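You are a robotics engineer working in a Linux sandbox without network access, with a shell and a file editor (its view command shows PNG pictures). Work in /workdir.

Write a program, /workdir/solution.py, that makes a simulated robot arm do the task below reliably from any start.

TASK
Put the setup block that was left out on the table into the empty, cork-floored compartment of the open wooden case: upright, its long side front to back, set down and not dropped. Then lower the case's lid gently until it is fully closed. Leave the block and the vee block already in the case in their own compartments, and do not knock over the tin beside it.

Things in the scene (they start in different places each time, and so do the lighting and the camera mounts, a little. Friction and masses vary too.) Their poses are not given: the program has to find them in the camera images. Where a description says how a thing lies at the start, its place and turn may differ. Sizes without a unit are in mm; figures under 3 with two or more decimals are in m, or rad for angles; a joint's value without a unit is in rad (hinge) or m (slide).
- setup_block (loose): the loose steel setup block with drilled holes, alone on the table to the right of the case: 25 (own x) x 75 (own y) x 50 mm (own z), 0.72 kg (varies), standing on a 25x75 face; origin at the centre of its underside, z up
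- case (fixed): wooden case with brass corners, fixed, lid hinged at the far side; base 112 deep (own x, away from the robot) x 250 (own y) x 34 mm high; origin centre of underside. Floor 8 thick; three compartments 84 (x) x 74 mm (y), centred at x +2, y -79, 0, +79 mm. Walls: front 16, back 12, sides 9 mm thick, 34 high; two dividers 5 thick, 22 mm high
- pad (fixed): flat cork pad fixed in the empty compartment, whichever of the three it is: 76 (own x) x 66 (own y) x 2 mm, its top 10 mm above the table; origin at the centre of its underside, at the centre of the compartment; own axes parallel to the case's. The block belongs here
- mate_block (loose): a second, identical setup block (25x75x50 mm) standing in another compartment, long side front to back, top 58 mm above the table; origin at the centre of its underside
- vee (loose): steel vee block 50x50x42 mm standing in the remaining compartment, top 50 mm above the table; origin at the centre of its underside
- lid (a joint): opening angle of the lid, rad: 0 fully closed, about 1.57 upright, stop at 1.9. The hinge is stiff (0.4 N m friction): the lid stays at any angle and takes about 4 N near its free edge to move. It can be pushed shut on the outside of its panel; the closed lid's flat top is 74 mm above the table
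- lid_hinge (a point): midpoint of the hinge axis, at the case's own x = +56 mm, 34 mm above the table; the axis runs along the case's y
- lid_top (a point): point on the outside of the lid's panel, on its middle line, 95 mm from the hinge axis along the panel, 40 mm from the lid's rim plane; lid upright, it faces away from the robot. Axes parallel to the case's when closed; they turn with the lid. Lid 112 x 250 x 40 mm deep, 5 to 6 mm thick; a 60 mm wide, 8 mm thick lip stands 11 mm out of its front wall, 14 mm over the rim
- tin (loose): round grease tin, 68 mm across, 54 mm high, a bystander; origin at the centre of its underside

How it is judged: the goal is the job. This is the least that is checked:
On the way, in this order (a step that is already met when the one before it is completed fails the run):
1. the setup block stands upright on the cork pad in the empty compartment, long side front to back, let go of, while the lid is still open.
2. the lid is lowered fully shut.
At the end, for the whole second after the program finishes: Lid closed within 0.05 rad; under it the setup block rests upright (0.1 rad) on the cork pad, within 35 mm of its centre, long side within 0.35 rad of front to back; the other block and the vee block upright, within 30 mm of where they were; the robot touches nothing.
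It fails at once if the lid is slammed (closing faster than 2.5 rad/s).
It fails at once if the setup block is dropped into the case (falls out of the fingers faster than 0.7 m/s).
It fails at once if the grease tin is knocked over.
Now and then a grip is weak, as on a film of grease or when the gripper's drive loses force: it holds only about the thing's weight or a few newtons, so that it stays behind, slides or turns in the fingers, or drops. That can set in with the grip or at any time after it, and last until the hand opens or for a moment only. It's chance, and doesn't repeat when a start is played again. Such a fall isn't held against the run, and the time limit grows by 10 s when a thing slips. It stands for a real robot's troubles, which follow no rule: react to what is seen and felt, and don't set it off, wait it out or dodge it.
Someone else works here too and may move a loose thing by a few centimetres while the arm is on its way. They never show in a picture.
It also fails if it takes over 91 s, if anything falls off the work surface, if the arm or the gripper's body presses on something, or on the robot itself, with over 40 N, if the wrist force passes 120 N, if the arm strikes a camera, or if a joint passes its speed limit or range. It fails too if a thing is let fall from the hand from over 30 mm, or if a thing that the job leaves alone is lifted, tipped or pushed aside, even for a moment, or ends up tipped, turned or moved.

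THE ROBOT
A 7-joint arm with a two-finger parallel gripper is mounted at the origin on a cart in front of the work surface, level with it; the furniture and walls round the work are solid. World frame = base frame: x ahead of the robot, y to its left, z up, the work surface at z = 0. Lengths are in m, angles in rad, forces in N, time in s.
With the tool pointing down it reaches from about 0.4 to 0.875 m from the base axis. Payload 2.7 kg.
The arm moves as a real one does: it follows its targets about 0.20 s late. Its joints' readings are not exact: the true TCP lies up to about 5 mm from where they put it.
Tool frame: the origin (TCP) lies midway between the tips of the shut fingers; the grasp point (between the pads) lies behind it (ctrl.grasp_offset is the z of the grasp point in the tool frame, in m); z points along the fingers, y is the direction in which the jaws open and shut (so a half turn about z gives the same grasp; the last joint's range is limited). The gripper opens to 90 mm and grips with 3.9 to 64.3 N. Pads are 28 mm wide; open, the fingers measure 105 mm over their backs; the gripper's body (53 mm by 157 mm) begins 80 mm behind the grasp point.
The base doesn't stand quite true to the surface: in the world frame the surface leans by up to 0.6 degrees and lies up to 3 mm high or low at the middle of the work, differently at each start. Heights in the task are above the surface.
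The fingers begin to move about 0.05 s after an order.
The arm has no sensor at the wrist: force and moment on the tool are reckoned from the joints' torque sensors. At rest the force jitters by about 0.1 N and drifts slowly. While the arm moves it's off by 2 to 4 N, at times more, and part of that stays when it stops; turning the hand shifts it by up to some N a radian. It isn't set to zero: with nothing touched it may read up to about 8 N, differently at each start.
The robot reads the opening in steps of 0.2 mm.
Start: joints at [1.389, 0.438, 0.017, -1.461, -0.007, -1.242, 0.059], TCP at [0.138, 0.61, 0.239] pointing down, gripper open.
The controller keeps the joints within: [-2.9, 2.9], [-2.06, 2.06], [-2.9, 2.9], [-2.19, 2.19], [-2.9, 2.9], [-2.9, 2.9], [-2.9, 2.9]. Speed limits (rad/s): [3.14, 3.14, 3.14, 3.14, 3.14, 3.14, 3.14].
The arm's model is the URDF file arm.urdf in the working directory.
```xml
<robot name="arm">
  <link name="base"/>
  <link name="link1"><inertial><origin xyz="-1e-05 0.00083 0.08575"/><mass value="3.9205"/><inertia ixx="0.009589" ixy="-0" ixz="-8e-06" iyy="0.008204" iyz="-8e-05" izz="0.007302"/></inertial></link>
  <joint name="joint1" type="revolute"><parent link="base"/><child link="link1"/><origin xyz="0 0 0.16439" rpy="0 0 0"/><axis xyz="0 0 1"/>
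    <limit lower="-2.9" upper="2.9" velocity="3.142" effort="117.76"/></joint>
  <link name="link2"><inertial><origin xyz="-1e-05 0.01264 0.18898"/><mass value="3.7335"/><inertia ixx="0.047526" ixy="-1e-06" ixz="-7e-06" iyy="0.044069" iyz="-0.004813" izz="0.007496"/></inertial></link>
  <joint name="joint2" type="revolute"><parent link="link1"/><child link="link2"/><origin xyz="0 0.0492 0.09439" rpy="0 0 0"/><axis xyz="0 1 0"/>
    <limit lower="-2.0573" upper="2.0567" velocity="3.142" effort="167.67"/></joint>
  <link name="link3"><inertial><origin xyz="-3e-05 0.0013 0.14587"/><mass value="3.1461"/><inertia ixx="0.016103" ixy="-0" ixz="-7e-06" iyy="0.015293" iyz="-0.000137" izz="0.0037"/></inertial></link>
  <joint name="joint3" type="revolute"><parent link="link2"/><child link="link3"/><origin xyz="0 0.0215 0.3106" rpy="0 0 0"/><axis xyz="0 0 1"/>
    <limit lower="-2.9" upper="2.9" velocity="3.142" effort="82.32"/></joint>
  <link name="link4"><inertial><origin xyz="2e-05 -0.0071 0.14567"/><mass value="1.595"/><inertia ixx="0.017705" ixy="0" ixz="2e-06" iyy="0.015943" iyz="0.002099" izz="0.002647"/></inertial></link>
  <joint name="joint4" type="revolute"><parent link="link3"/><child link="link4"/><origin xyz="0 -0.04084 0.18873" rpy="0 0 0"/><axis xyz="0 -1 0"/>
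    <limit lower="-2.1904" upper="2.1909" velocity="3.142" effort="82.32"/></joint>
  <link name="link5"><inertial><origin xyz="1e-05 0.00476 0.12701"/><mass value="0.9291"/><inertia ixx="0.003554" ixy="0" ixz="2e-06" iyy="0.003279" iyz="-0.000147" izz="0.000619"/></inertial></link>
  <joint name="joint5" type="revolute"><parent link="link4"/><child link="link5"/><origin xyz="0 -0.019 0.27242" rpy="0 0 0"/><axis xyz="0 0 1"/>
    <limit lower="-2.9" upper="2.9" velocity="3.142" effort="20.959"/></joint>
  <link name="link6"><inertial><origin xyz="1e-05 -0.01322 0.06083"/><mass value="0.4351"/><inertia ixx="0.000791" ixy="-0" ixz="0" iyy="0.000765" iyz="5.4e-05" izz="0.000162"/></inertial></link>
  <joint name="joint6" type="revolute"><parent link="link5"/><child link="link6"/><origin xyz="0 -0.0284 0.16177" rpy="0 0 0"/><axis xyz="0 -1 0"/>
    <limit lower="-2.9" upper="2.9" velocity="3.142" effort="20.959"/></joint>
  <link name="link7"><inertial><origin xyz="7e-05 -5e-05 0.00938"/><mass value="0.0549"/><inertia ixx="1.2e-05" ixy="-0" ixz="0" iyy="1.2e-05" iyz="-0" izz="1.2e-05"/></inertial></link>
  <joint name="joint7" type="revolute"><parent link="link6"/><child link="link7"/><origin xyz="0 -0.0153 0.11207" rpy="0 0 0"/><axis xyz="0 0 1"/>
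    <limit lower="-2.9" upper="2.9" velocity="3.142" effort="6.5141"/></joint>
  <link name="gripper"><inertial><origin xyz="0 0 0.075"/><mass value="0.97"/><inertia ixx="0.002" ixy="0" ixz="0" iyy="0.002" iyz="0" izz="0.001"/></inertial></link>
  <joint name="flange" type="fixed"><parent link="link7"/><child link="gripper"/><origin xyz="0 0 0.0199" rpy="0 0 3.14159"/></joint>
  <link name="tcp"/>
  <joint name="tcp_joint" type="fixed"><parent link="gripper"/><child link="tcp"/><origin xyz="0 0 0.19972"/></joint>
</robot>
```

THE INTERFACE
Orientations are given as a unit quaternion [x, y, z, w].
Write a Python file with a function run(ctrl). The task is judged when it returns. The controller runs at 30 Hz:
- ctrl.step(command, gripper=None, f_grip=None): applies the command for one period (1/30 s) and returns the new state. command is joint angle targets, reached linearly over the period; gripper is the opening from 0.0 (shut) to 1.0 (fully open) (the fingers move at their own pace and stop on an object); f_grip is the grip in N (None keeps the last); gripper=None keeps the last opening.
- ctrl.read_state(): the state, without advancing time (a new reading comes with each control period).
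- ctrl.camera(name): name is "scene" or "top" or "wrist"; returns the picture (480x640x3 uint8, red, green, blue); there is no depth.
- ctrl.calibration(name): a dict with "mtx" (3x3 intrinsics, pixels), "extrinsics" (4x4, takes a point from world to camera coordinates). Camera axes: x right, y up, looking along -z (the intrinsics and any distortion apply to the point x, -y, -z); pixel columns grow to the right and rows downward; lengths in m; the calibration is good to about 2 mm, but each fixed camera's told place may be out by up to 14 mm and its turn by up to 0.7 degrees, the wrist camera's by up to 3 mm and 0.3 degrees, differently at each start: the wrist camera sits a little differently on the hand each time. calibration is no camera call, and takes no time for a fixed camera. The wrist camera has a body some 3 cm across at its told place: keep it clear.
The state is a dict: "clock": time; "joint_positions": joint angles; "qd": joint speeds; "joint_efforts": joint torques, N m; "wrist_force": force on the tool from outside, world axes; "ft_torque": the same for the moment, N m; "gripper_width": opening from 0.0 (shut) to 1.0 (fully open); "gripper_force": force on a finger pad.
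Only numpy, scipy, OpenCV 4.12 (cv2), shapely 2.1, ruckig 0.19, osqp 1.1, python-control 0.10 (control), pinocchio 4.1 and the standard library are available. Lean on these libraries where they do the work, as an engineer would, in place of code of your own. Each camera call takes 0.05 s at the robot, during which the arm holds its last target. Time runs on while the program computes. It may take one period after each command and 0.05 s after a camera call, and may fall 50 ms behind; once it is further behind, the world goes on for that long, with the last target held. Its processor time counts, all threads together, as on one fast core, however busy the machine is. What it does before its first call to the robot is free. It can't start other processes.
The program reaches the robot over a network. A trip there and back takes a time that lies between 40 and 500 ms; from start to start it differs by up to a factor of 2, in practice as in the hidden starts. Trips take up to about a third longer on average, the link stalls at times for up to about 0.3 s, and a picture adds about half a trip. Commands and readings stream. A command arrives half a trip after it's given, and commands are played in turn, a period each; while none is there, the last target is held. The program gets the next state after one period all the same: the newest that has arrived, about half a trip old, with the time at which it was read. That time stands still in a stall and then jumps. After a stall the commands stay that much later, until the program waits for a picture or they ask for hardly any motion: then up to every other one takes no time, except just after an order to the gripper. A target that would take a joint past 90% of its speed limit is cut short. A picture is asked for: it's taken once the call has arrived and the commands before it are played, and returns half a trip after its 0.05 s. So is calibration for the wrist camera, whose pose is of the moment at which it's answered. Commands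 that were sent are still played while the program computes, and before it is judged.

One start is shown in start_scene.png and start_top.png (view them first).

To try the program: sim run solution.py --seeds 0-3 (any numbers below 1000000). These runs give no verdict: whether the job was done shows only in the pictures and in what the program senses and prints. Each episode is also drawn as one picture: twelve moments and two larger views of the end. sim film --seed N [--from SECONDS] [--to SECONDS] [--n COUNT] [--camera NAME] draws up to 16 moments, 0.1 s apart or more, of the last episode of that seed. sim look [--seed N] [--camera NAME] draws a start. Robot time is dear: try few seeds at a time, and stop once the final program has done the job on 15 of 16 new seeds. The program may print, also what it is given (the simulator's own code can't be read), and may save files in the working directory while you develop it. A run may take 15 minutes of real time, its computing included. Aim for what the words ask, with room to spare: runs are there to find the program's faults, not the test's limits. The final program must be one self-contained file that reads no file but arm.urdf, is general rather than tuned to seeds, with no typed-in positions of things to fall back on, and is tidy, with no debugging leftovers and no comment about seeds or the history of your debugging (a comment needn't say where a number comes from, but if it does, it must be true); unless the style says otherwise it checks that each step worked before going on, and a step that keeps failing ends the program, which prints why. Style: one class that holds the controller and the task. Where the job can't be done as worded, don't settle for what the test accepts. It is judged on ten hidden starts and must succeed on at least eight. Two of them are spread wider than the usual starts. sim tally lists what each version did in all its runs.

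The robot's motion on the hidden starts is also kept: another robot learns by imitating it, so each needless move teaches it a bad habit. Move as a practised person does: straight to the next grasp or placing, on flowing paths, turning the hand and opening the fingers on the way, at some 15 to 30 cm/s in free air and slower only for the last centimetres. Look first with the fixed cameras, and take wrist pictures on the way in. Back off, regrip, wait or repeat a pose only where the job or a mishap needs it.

View /workdir/start_scene.png

View /workdir/start_top.png

```bash
cd /workdir; ls -la; sim --help; sim run --help; sim look --help; sim film --help; cat arm.urdf | head -20; nproc; which python python3
```

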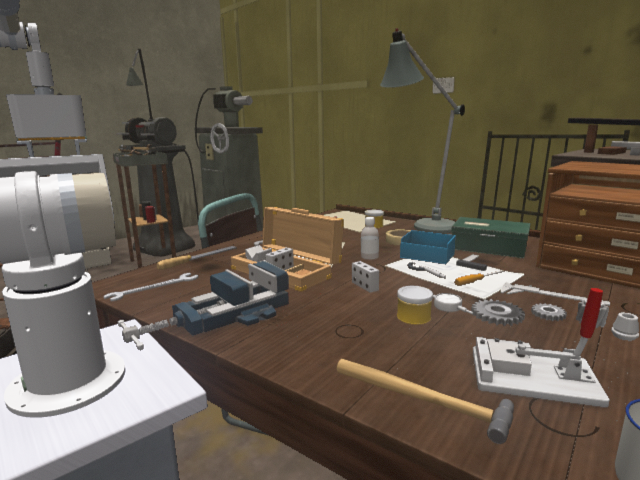

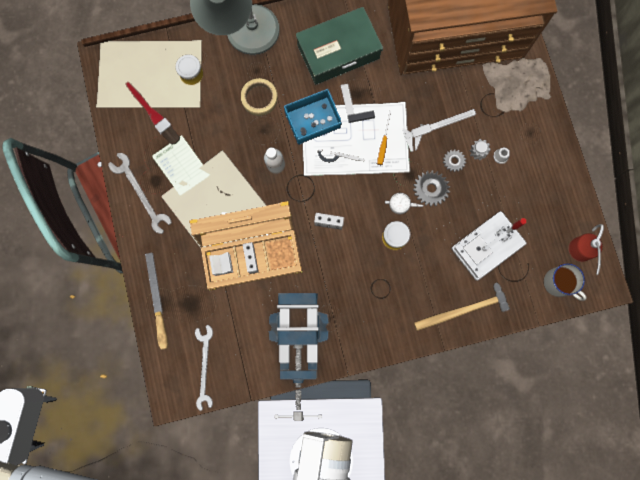

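```text
total 828
drwxr-xr-x  3 agent agent   4096 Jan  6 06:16 .
drwxr-xr-x 23 root  root    4096 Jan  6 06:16 ..
-rw-r--r--  1 agent agent   3460 Jan  1  1970 arm.urdf
drwxr-xr-x  2 agent agent   4096 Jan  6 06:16 pics
-rw-r--r--  1 agent agent 440130 Jan  1  1970 start_scene.png
-rw-r--r--  1 agent agent 388624 Jan  1  1970 start_top.png
usage: sim [-h] {run,look,film,tally} ...

positional arguments:
  {run,look,film,tally}

options:
  -h, --help            show this help message and exit
usage: sim run [-h] [--seeds SEEDS] [--film] program

positional arguments:
  program

options:
  -h, --help     show this help message and exit
  --seeds SEEDS
  --film
usage: sim look [-h] [--seed SEED] [--camera CAMERA]

options:
  -h, --help       show this help message and exit
  --seed SEED
  --camera CAMERA
usage: sim film [-h] [--seed SEED] [--from START] [--to STOP] [--n N]
                [--camera CAMERA]

options:
  -h, --help       show this help message and exit
  --seed SEED
  --from START
  --to STOP
  --n N
  --camera CAMERA
<robot name="arm">
  <link name="base"/>
  <link name="link1"><inertial><origin xyz="-1e-05 0.00083 0.08575"/><mass value="3.9205"/><inertia ixx="0.009589" ixy="-0" ixz="-8e-06" iyy="0.008204" iyz="-8e-05" izz="0.007302"/></inertial></link>
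  <joint name="joint1" type="revolute"><parent link="base"/><child link="link1"/><origin xyz="0 0 0.16439" rpy="0 0 0"/><axis xyz="0 0 1"/>
    <limit lower="-2.9" upper="2.9" velocity="3.142" effort="117.76"/></joint>
  <link name="link2"><inertial><origin xyz="-1e-05 0.01264 0.18898"/><mass value="3.7335"/><inertia ixx="0.047526" ixy="-1e-06" ixz="-7e-06" iyy="0.044069" iyz="-0.004813" izz="0.007496"/></inertial></link>
  <joint name="joint2" type="revolute"><parent link="link1"/><child link="link2"/><origin xyz="0 0.0492 0.09439" rpy="0 0 0"/><axis xyz="0 1 0"/>
    <limit lower="-2.0573" upper="2.0567" velocity="3.142" effort="167.67"/></joint>
  <link name="link3"><inertial><origin xyz="-3e-05 0.0013 0.14587"/><mass value="3.1461"/><inertia ixx="0.016103" ixy="-0" ixz="-7e-06" iyy="0.015293" iyz="-0.000137" izz="0.0037"/></inertial></link>
  <joint name="joint3" type="revolute"><parent link="link2"/><child link="link3"/><origin xyz="0 0.0215 0.3106" rpy="0 0 0"/><axis xyz="0 0 1"/>
    <limit lower="-2.9" upper="2.9" velocity="3.142" effort="82.32"/></joint>
  <link name="link4"><inertial><origin xyz="2e-05 -0.0071 0.14567"/><mass value="1.595"/><inertia ixx="0.017705" ixy="0" ixz="2e-06" iyy="0.015943" iyz="0.002099" izz="0.002647"/></inertial></link>
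  <joint name="joint4" type="revolute"><parent link="link3"/><child link="link4"/><origin xyz="0 -0.04084 0.18873" rpy="0 0 0"/><axis xyz="0 -1 0"/>
    <limit lower="-2.1904" upper="2.1909" velocity="3.142" effort="82.32"/></joint>
  <link name="link5"><inertial><origin xyz="1e-05 0.00476 0.12701"/><mass value="0.9291"/><inertia ixx="0.003554" ixy="0" ixz="2e-06" iyy="0.003279" iyz="-0.000147" izz="0.000619"/></inertial></link>
  <joint name="joint5" type="revolute"><parent link="link4"/><child link="link5"/><origin xyz="0 -0.019 0.27242" rpy="0 0 0"/><axis xyz="0 0 1"/>
    <limit lower="-2.9" upper="2.9" velocity="3.142" effort="20.959"/></joint>
  <link name="link6"><inertial><origin xyz="1e-05 -0.01322 0.06083"/><mass value="0.4351"/><inertia ixx="0.000791" ixy="-0" ixz="0" iyy="0.000765" iyz="5.4e-05" izz="0.000162"/></inertial></link>
  <joint name="joint6" type="revolute"><parent link="link5"/><child link="link6"/><origin xyz="0 -0.0284 0.16177" rpy="0 0 0"/><axis xyz="0 -1 0"/>
    <limit lower="-2.9" upper="2.9" velocity="3.142" effort="20.959"/></joint>
4
/bin/python
/bin/python3
```

```bash
cd /workdir; for s in 0 1 2 3 4 5; do sim look --seed $s --camera top; sim look --seed $s --camera scene; done; sim look --seed 0 --camera wrist; sim look --seed 0; ls pics; python -c "import cv2,pinocchio,ruckig,scipy;print(cv2.__version__)"; python -c "import matplotlib"; sim tally
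```

```text
picture: /workdir/pics/look_1.png
picture: /workdir/pics/look_2.png
picture: /workdir/pics/look_3.png
picture: /workdir/pics/look_4.png
picture: /workdir/pics/look_5.png
picture: /workdir/pics/look_6.png
picture: /workdir/pics/look_7.png
picture: /workdir/pics/look_8.png
picture: /workdir/pics/look_9.png
picture: /workdir/pics/look_10.png
picture: /workdir/pics/look_11.png
picture: /workdir/pics/look_12.png
picture: /workdir/pics/look_13.png
picture: /workdir/pics/look_14.png
look_1.png
look_10.png
look_11.png
look_12.png
look_13.png
look_14.png
look_2.png
look_3.png
look_4.png
look_5.png
look_6.png
look_7.png
look_8.png
look_9.png
4.12.0
no runs yet
```

```bash
cd /workdir; python -c "
import cv2,numpy as np
im=[cv2.imread(f'pics/look_{i}.png') for i in range(1,15)]
print([i.shape for i in im])
cv2.imwrite('t.png',np.vstack([np.hstack(im[0:6:2]),np.hstack(im[6:12:2])]))
cv2.imwrite('s.png',np.vstack([np.hstack(im[1:6:2]),np.hstack(im[7:12:2])]))
"
```

View /workdir/t.png

View /workdir/s.png

View /workdir/pics/look_13.png

```text
[(480, 640, 3), (480, 640, 3), (480, 640, 3), (480, 640, 3), (480, 640, 3), (480, 640, 3), (480, 640, 3), (480, 640, 3), (480, 640, 3), (480, 640, 3), (480, 640, 3), (480, 640, 3), (480, 640, 3), (480, 640, 3)]
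```

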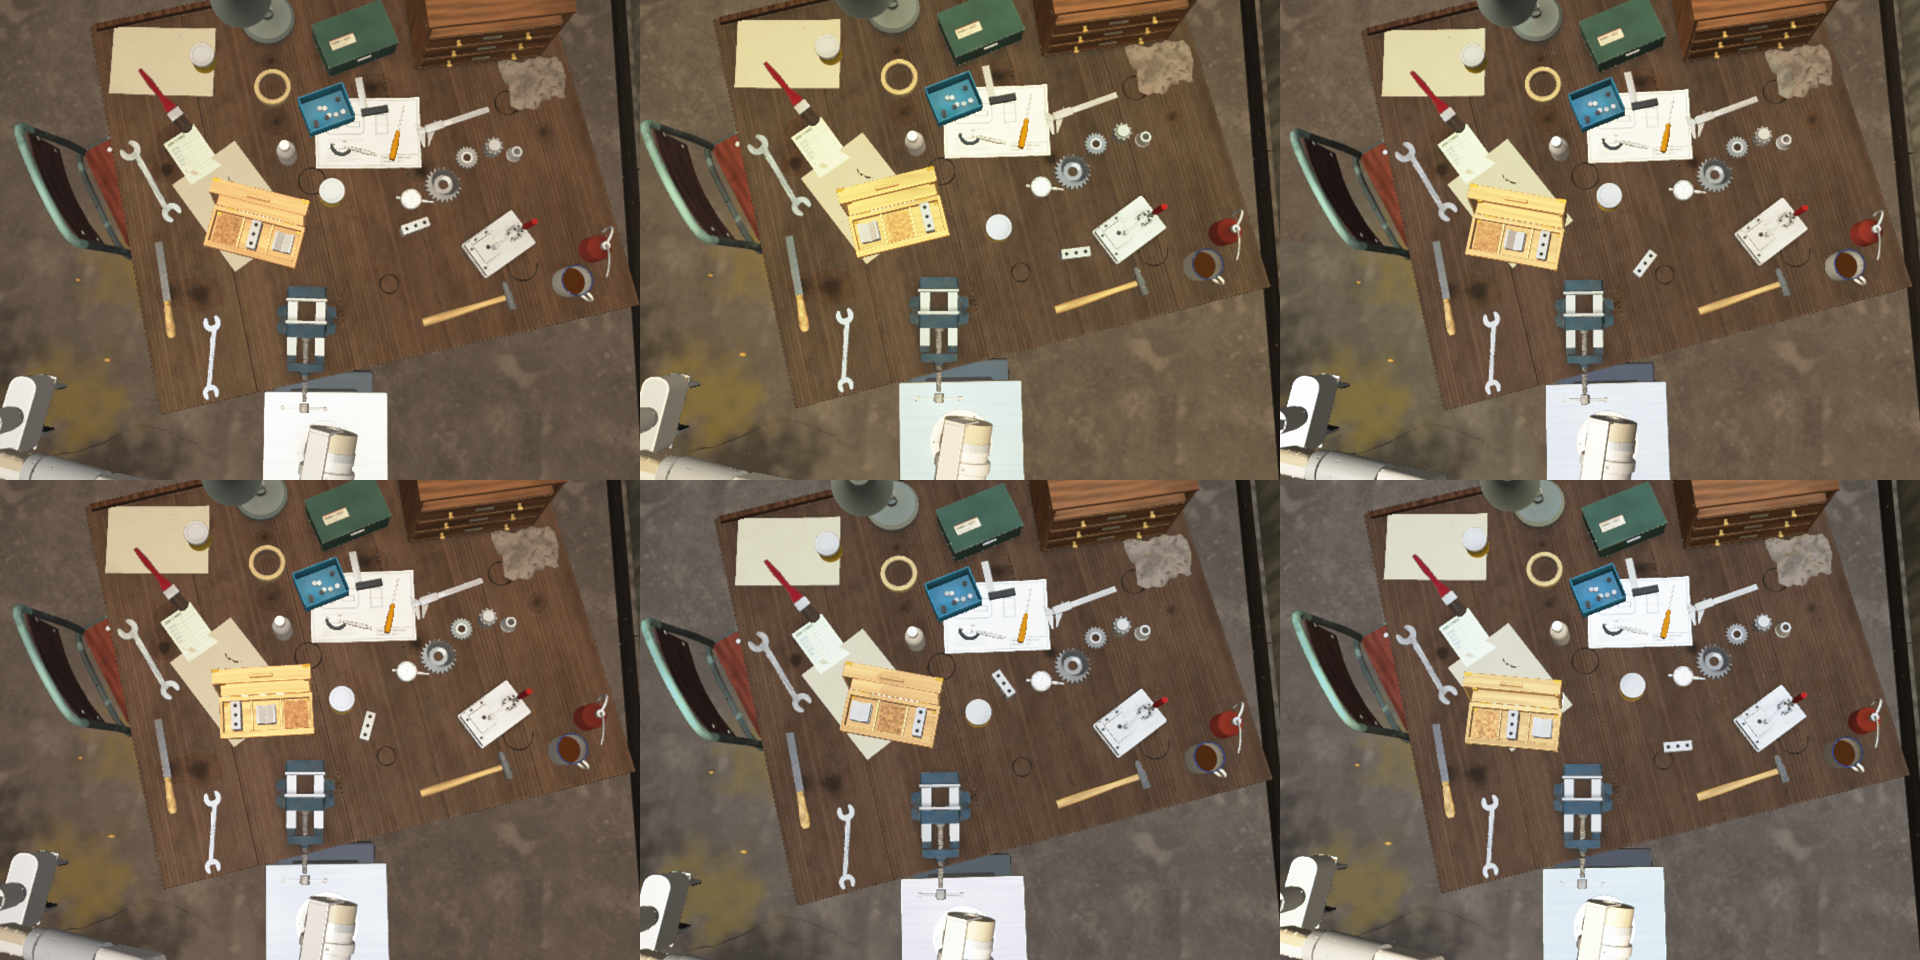

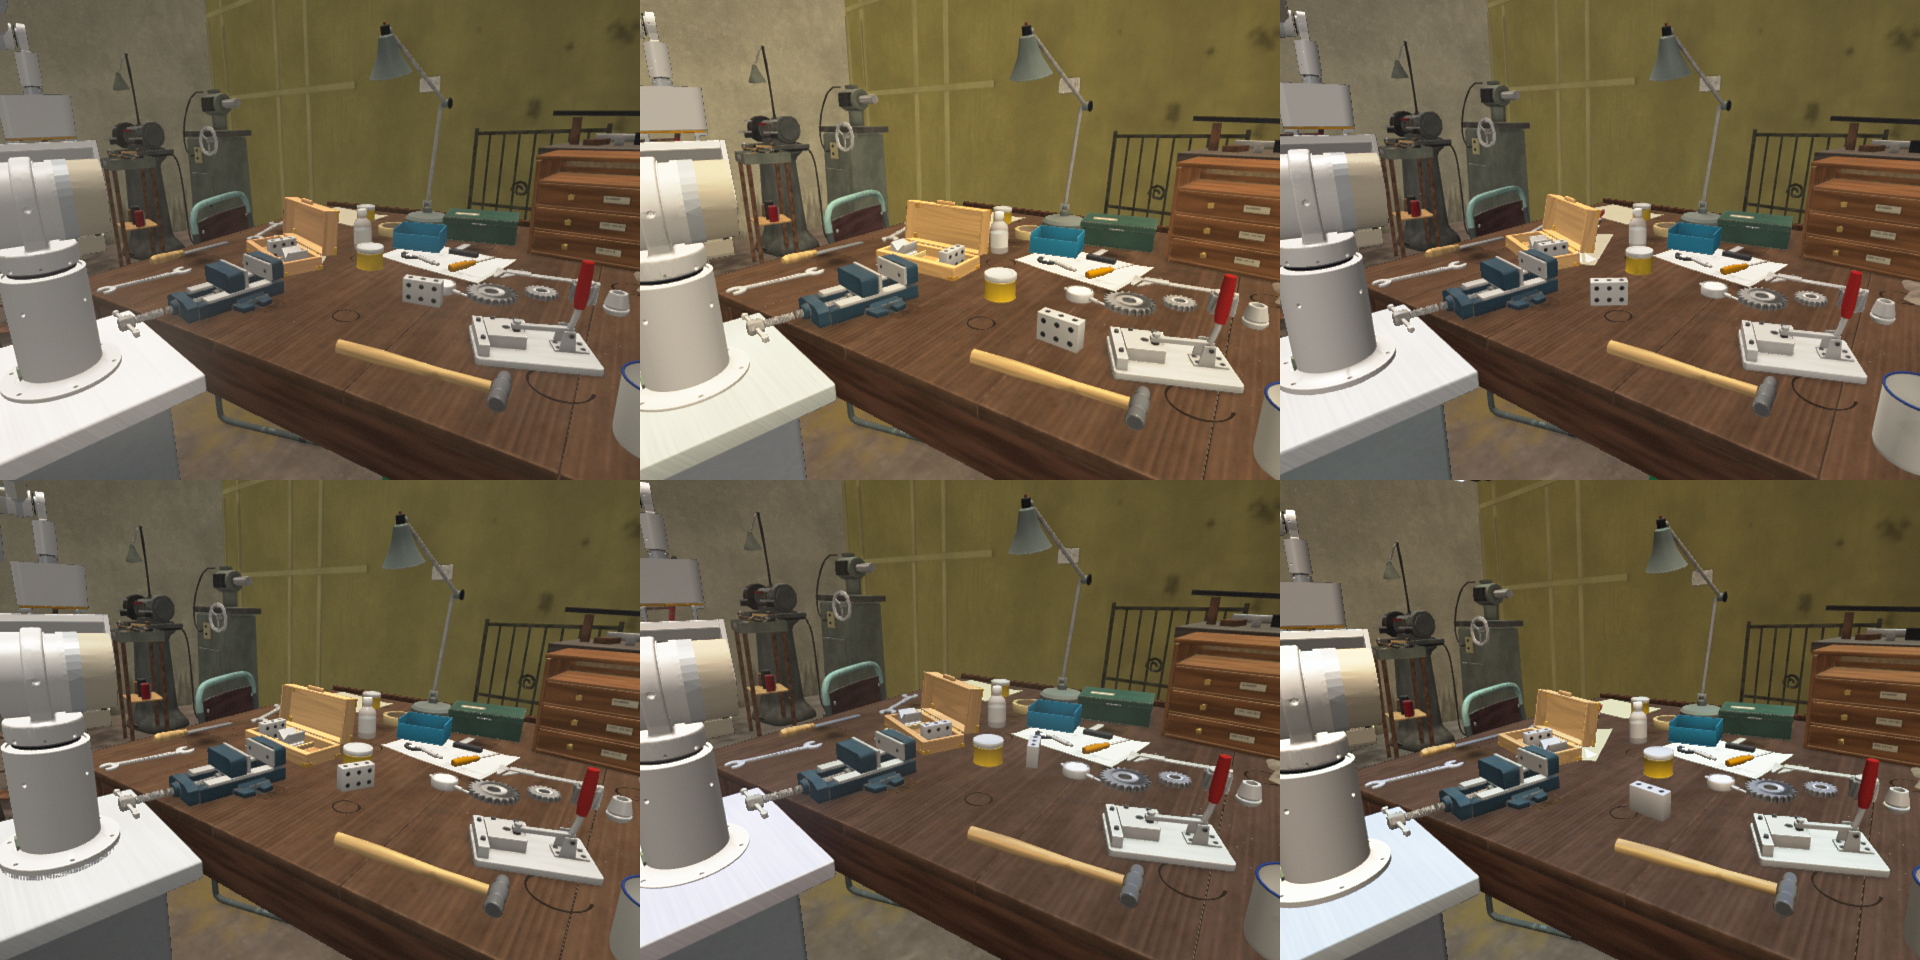

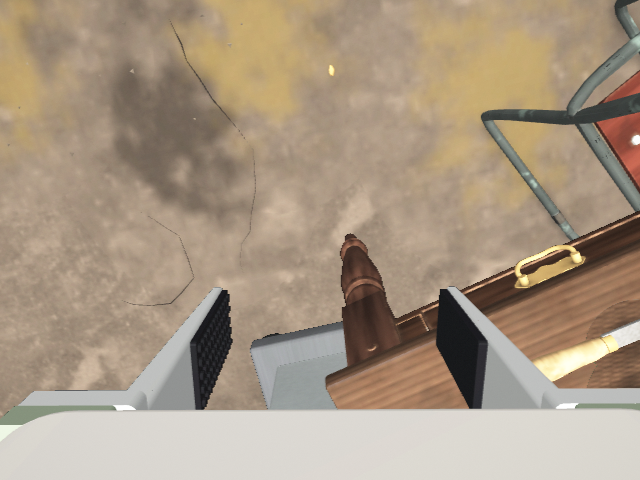

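```bash
cd /workdir; mkdir -p data; cat > probe.py <<'E'
import numpy as np, pickle, time, pinocchio as pin
def run(ctrl):
    np.set_printoptions(precision=4,suppress=True,linewidth=150)
    s=ctrl.read_state(); print(s); print(ctrl.grasp_offset, [a for a in dir(ctrl) if not a.startswith('_')])
    d={}
    for n in ['top','scene','wrist']:
        im=ctrl.camera(n); print(n,ctrl.read_state()['clock']); c=ctrl.calibration(n); print(n,ctrl.read_state()['clock'])
        d[n]=(im,c); print(c); print(np.linalg.inv(c['extrinsics']))
    m=pin.buildModelFromUrdf('arm.urdf'); dd=m.createData()
    q=np.array(s['joint_positions'])
    pin.framesForwardKinematics(m,dd,q); T=dd.oMf[m.getFrameId('tcp')].homogeneous
    print(T); print(np.linalg.inv(T)@np.linalg.inv(d['wrist'][1]['extrinsics']))
    for i in range(8):
        s=ctrl.step(q); print(s['clock'],s['wrist_force'])
    pickle.dump(d,open('data/probe_%d.pk'%int(time.time()*10%1e6),'wb'))
E
sim run probe.py --seeds 0-1; ls data
```

```text
seed 0: ran (2.97 s)
  peaks (forces smoothed over 0.04 s; joint_speed as a share of its limit): {'wrist_N': 0.02, 'joint_speed': 0.0}
  printed:
    {'clock': 0.0, 'joint_positions': array([ 1.3891,  0.4393,  0.0166, -1.4623, -0.0073, -1.2418,  0.0585]), 'qd': array([-0.0006, -0.0001, -0.0005, -0.0005, -0.0002,  0.0015,  0.0003]), 'joint_efforts': array([  1.102 , -39.2244,  -0.3319,  11.8428,  -0.0557,  -0.7717,  -0.1484]), 'wrist_force': array([ 2.1345,  2.4042, -3.9188]), 'ft_torque': array([ 0.3154, -0.531 , -0.1548]), 'gripper_force': 0.0, 'gripper_width': 0.999375}
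    -0.0115 ['MotionError', 'calibration', 'camera', 'grasp_offset', 'read_state', 'step']
    top 0.2583
    top 0.2583
    {'mtx': array([[645.3693,   0.    , 318.7016],
           [  0.    , 645.3693, 235.7755],
           [  0.    ,   0.    ,   1.    ]]), 'extrinsics': array([[-0.0031, -1.    , -0.0044,  0.0216],
           [ 0.9889, -0.0037,  0.1485, -0.5614],
           [-0.1485, -0.0039,  0.9889, -1.6662],
           [ 0.    ,  0.    ,  0.    ,  1.    ]])}
    [[-0.0031  0.9889 -0.1485  0.3078]
     [-1.     -0.0037 -0.0039  0.0131]
     [-0.0044  0.1485  0.9889  1.7311]
     [ 0.      0.      0.      1.    ]]
    scene 0.6083
    scene 0.6083
    {'mtx': array([[429.371 ,   0.    , 322.4302],
           [  0.    , 429.371 , 240.7032],
           [  0.    ,   0.    ,   1.    ]]), 'extrinsics': array([[ 0.7352, -0.6766, -0.0411, -0.3935],
           [ 0.2071,  0.1664,  0.9641, -0.2108],
           [-0.6454, -0.7173,  0.2624, -0.6573],
           [ 0.    ,  0.    ,  0.    ,  1.    ]])}
    [[ 0.7352  0.2071 -0.6454 -0.0914]
     [-0.6766  0.1664 -0.7173 -0.7026]
     [-0.0411  0.9641  0.2624  0.3595]
     [ 0.      0.      0.      1.    ]]
    wrist 0.9583
    wrist 1.175
    {'mtx': array([[444.4323,   0.    , 323.271 ],
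           [  0.    , 444.4323, 246.4922],
           [  0.    ,   0.    ,   1.    ]]), 'extrinsics': array([[ 0.9753, -0.2209, -0.0006,  0.0049],
           [ 0.213 ,  0.9411, -0.2627, -0.5686],
           [ 0.0587,  0.2561,  0.9649, -0.5857],
           [ 0.    ,  0.    ,  0.    ,  1.    ]])}
    [[ 0.9753  0.213   0.0587  0.1507]
     [-0.2209  0.9411  0.2561  0.6861]
     [-0.0006 -0.2627  0.9649  0.4157]
     [ 0.      0.      0.      1.    ]]
    [[ 0.221   0.9753 -0.0004  0.138 ]
     [ 0.9753 -0.221  -0.0016  0.6092]
     [-0.0017 -0.0001 -1.      0.2376]
     [ 0.      0.      0.      1.    ]]
    [[ 0.0001  0.9653  0.2611  0.0776]
     [ 1.     -0.0002  0.0005 -0.0046]
     [ 0.0006  0.2611 -0.9653 -0.1782]
     [ 0.      0.      0.      1.    ]]
    1.1917 [ 2.1558  2.2988 -3.9196]
    1.25 [ 2.1793  2.3029 -3.9193]
    1.2667 [ 2.2211  2.3308 -3.9544]
    1.3167 [ 2.176   2.3009 -3.9207]
    1.3417 [ 2.2098  2.2879 -3.91  ]
    1.3667 [ 2.139   2.3572 -3.8599]
    1.4083 [ 2.2388  2.3372 -3.8978]
    1.45 [ 2.1761  2.3231 -3.8787]
seed 1: ran (2.75 s)
  peaks (forces smoothed over 0.04 s; joint_speed as a share of its limit): {'wrist_N': 0.02, 'joint_speed': 0.0}
  printed:
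    {'clock': 0.0, 'joint_positions': array([ 1.3891,  0.4393,  0.0166, -1.4622, -0.0073, -1.2418,  0.0585]), 'qd': array([-0.0006, -0.    ,  0.0007,  0.0005,  0.0004,  0.0007,  0.0002]), 'joint_efforts': array([  0.2985, -36.5867,  -0.5195,  16.9239,  -0.6498,   0.6344,  -0.1314]), 'wrist_force': array([-0.1112, -3.5029, -1.0432]), 'ft_torque': array([-0.1629,  0.0412, -0.135 ]), 'gripper_force': 0.0, 'gripper_width': 0.999375}
    -0.0115 ['MotionError', 'calibration', 'camera', 'grasp_offset', 'read_state', 'step']
    top 0.2167
    top 0.2167
    {'mtx': array([[645.3693,   0.    , 318.7016],
           [  0.    , 645.3693, 235.7755],
           [  0.    ,   0.    ,   1.    ]]), 'extrinsics': array([[-0.0189, -0.9998, -0.0024,  0.0261],
           [ 0.9924, -0.0191,  0.1216, -0.5181],
           [-0.1216, -0.0001,  0.9926, -1.6686],
           [ 0.    ,  0.    ,  0.    ,  1.    ]])}
    [[-0.0189  0.9924 -0.1216  0.3116]
     [-0.9998 -0.0191 -0.0001  0.016 ]
     [-0.0024  0.1216  0.9926  1.7193]
     [ 0.      0.      0.      1.    ]]
    scene 0.525
    scene 0.525
    {'mtx': array([[429.371 ,   0.    , 322.4302],
           [  0.    , 429.371 , 240.7032],
           [  0.    ,   0.    ,   1.    ]]), 'extrinsics': array([[ 0.7377, -0.6751, -0.0106, -0.4043],
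           [ 0.1927,  0.1955,  0.9616, -0.2009],
           [-0.6471, -0.7114,  0.2743, -0.6271],
           [ 0.    ,  0.    ,  0.    ,  1.    ]])}
    [[ 0.7377  0.1927 -0.6471 -0.0688]
     [-0.6751  0.1955 -0.7114 -0.6797]
     [-0.0106  0.9616  0.2743  0.361 ]
     [ 0.      0.      0.      1.    ]]
    wrist 0.8083
    wrist 1.0
    {'mtx': array([[444.4323,   0.    , 323.271 ],
           [  0.    , 444.4323, 246.4922],
           [  0.    ,   0.    ,   1.    ]]), 'extrinsics': array([[ 0.9753, -0.2209, -0.0007,  0.0049],
           [ 0.213 ,  0.9411, -0.2627, -0.5686],
           [ 0.0587,  0.2561,  0.9649, -0.5857],
           [ 0.    ,  0.    ,  0.    ,  1.    ]])}
    [[ 0.9753  0.213   0.0587  0.1507]
     [-0.2209  0.9411  0.2561  0.6861]
     [-0.0007 -0.2627  0.9649  0.4157]
     [ 0.      0.      0.      1.    ]]
    [[ 0.221   0.9753 -0.0004  0.138 ]
     [ 0.9753 -0.221  -0.0016  0.6092]
     [-0.0017 -0.0001 -1.      0.2376]
     [ 0.      0.      0.      1.    ]]
    [[ 0.0001  0.9653  0.2611  0.0776]
     [ 1.     -0.0002  0.0005 -0.0046]
     [ 0.0006  0.2611 -0.9653 -0.1782]
     [ 0.      0.      0.      1.    ]]
    1.0333 [-0.1958 -3.4459 -1.0158]
    1.0667 [-0.1773 -3.441  -1.0157]
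    1.0917 [-0.1956 -3.4293 -0.9875]
    1.1333 [-0.1838 -3.4549 -1.018 ]
    1.1667 [-0.1999 -3.3891 -0.9979]
    1.2 [-0.2029 -3.4186 -1.0074]
    1.2333 [-0.2136 -3.431  -1.0117]
    1.2667 [-0.1891 -3.45   -0.924 ]
seed 0 drawn, picture: /workdir/pics/film_2_0.png
seed 1 drawn, picture: /workdir/pics/film_2_1.png
2 run
probe_163036.pk
probe_163038.pk
```

```bash
cd /workdir; for s in $(seq 6 35); do p=$(sim look --seed $s --camera top | cut -d' ' -f2); cp $p data/top_$s.png; done; for s in 0 1 2 3 4 5; do cp pics/look_$((2*s+1)).png data/top_$s.png; done
python -c "
import cv2,numpy as np
im=[cv2.resize(cv2.imread(f'data/top_{i}.png')[140:310,170:480],None,fx=1.03,fy=1.03,interpolation=cv2.INTER_CUBIC) for i in range(36)]
cv2.imwrite('t.png',np.vstack([np.hstack(im[i:i+6]) for i in range(0,36,6)]))
im=[cv2.resize(cv2.imread(f'data/top_{i}.png')[150:290,180:340],None,fx=4,fy=4,interpolation=cv2.INTER_CUBIC) for i in range(6)]
cv2.imwrite('s.png',np.vstack([np.hstack(im[i:i+3]) for i in range(0,6,3)]))
"
```

View /workdir/t.png

View /workdir/s.png

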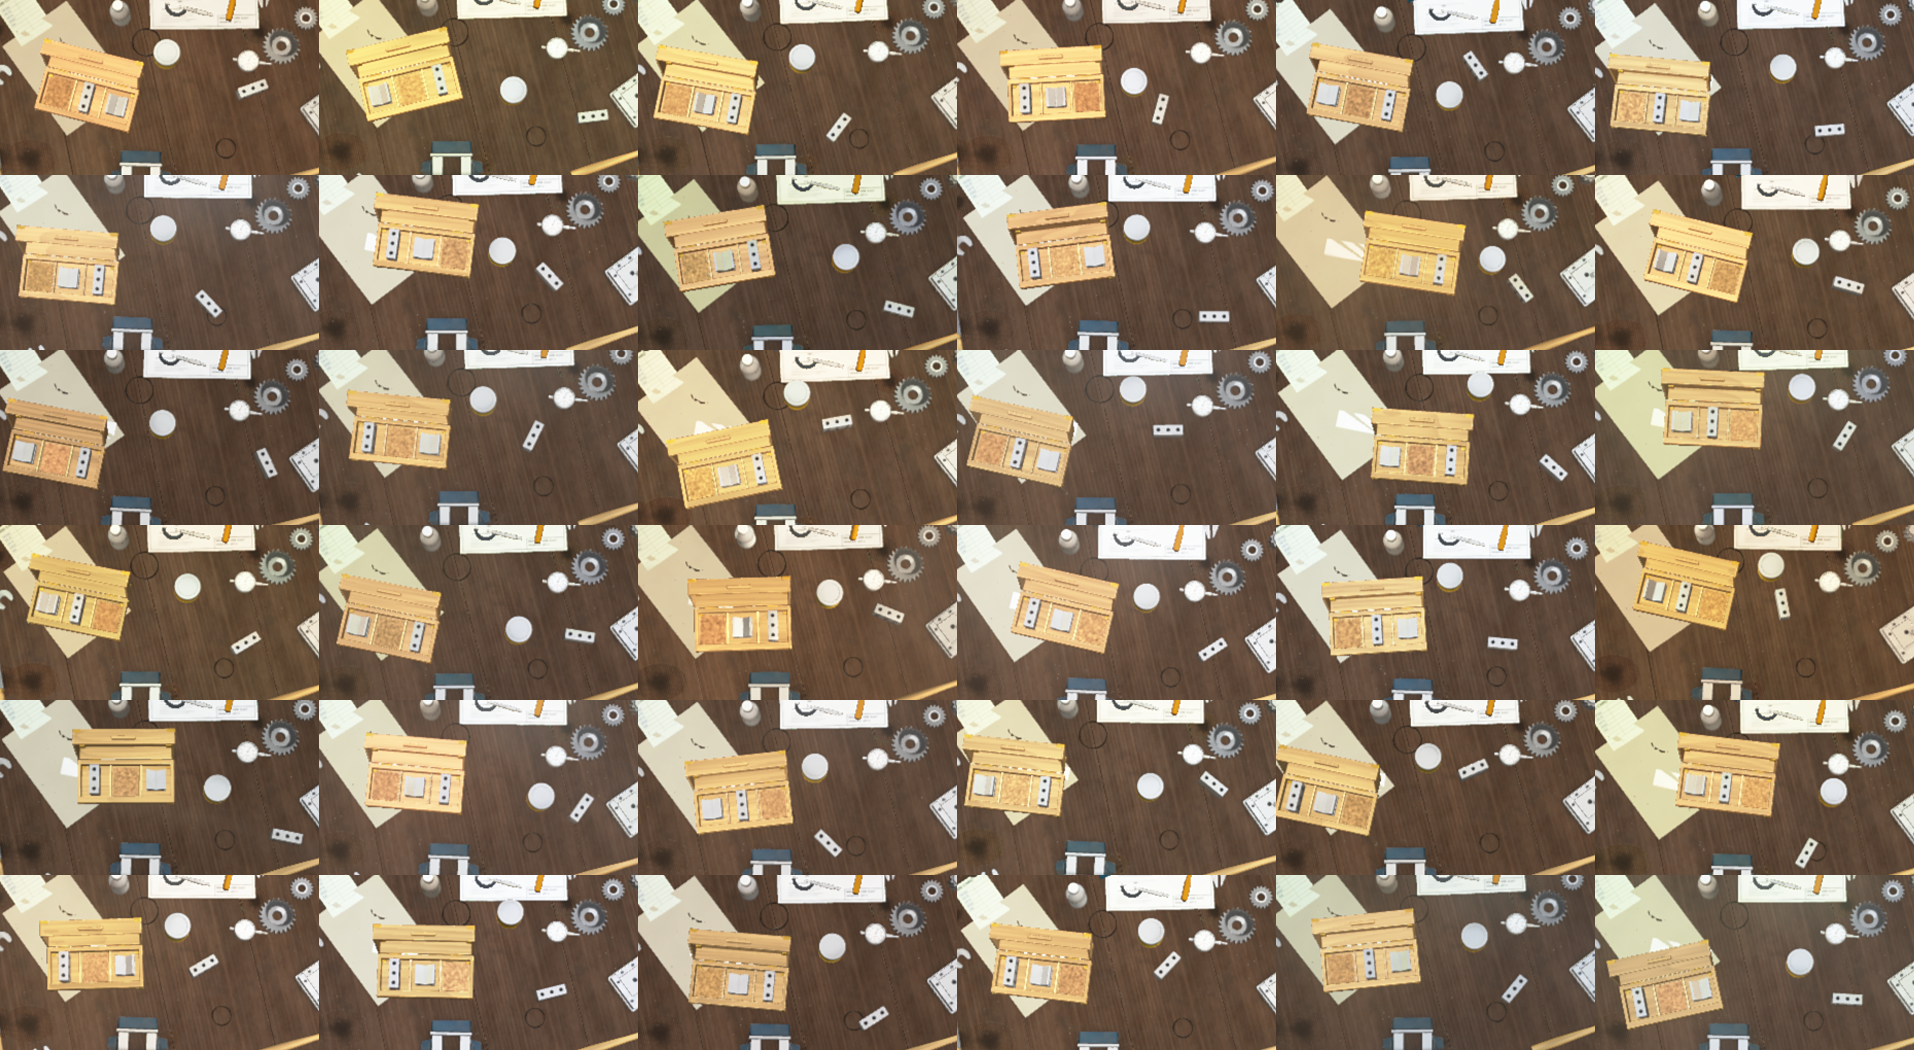

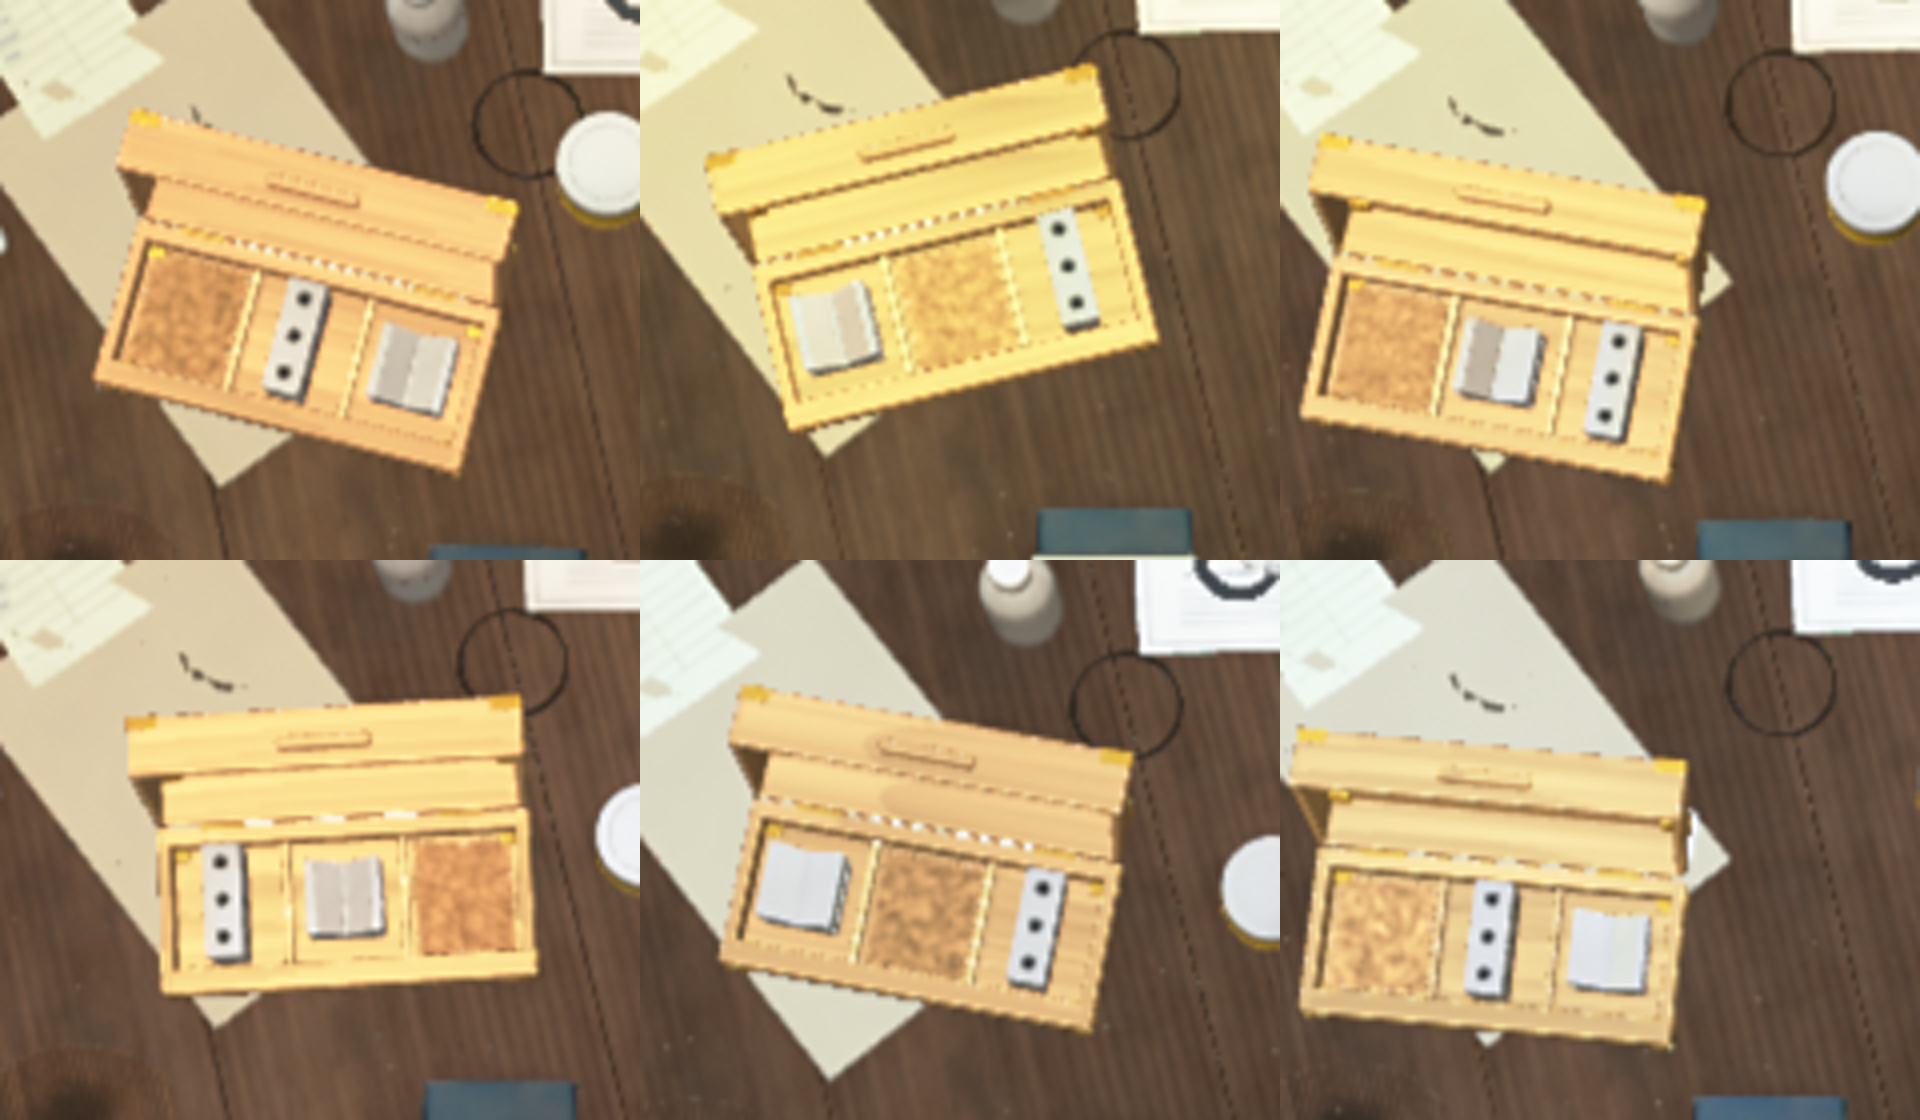

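```bash
cd /workdir; cat > t1.py <<'E'
import cv2,numpy as np, pinocchio as pin
out=[]
for i in range(36):
    im=cv2.imread(f'data/top_{i}.png').astype(np.float32)
    g=im.min(2); w=im[g>np.percentile(g,90)]; w=w[w.max(1)<250]; wb=np.median(w/w.max(1,keepdims=True),0)
    n=im/wb
    c=(np.minimum(n[...,2],n[...,1]*1.25)-n[...,0])
    print(i,wb.round(2),np.percentile(c[140:310,170:480],[50,80,85,90,95]).round())
    out.append(cv2.applyColorMap(np.clip(c[140:310,170:480]*2,0,255).astype(np.uint8),cv2.COLORMAP_JET))
cv2.imwrite('t.png',np.vstack([np.hstack(out[i:i+6]) for i in range(0,36,6)]))
E
python t1.py
```

View /workdir/t.png

```text
0 [0.91 0.98 1.  ] [ 36.  40.  42.  88. 103.]
1 [0.91 1.   0.98] [ 36.  43.  48.  99. 106.]
2 [0.94 0.98 1.  ] [35. 38. 40. 89. 98.]
3 [0.94 0.98 1.  ] [35. 40. 42. 89. 99.]
4 [1.   0.99 0.98] [ 32.  36.  38.  88. 101.]
5 [1.   0.98 0.96] [33. 37. 38. 90. 96.]
6 [1.   0.99 0.98] [33. 38. 40. 90. 98.]
7 [1.   0.99 0.99] [ 34.  38.  40.  96. 108.]
8 [0.92 0.99 0.98] [26. 30. 36. 82. 91.]
9 [1.   0.98 0.98] [ 33.  37.  39.  88. 106.]
10 [0.91 0.96 1.  ] [ 34.  45.  46.  96. 105.]
11 [0.94 0.99 1.  ] [35. 39. 40. 84. 96.]
12 [1.   0.99 1.  ] [30. 34. 35. 78. 94.]
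13 [0.99 0.99 0.99] [ 32.  36.  38.  88. 104.]
14 [0.92 0.96 1.  ] [ 37.  42.  43.  94. 101.]
15 [1.   0.99 0.98] [33. 37. 39. 83. 94.]
16 [1.   0.99 0.98] [ 33.  37.  39.  91. 105.]
17 [0.95 1.   0.98] [32. 41. 42. 91. 96.]
18 [0.91 0.97 1.  ] [ 36.  41.  43.  83. 101.]
19 [0.96 0.98 0.99] [31. 36. 38. 83. 96.]
20 [0.91 0.98 1.  ] [ 37.  40.  42.  96. 108.]
21 [1.   0.98 0.99] [35. 40. 42. 85. 98.]
22 [1.   0.99 0.97] [32. 36. 38. 89. 94.]
23 [0.86 0.96 1.  ] [ 36.  43.  45.  91. 109.]
24 [1.   1.   0.98] [ 31.  35.  36.  89. 104.]
25 [1.   0.98 0.99] [33. 38. 40. 85. 91.]
26 [1.   0.99 1.  ] [ 33.  37.  39.  94. 104.]
27 [0.99 0.99 0.99] [35. 40. 45. 91. 98.]
28 [0.99 0.99 1.  ] [ 33.  37.  38.  89. 102.]
29 [0.94 0.98 1.  ] [33. 40. 41. 90. 99.]
30 [0.99 0.98 1.  ] [ 38.  43.  44.  93. 107.]
31 [1.   0.98 0.97] [ 33.  37.  39.  92. 101.]
32 [1.   0.99 1.  ] [31. 35. 36. 86. 97.]
33 [0.99 0.98 1.  ] [ 36.  40.  41.  84. 105.]
34 [0.98 0.98 0.96] [30. 34. 36. 88. 95.]
35 [0.96 1.   0.97] [30. 34. 35. 76. 84.]
```

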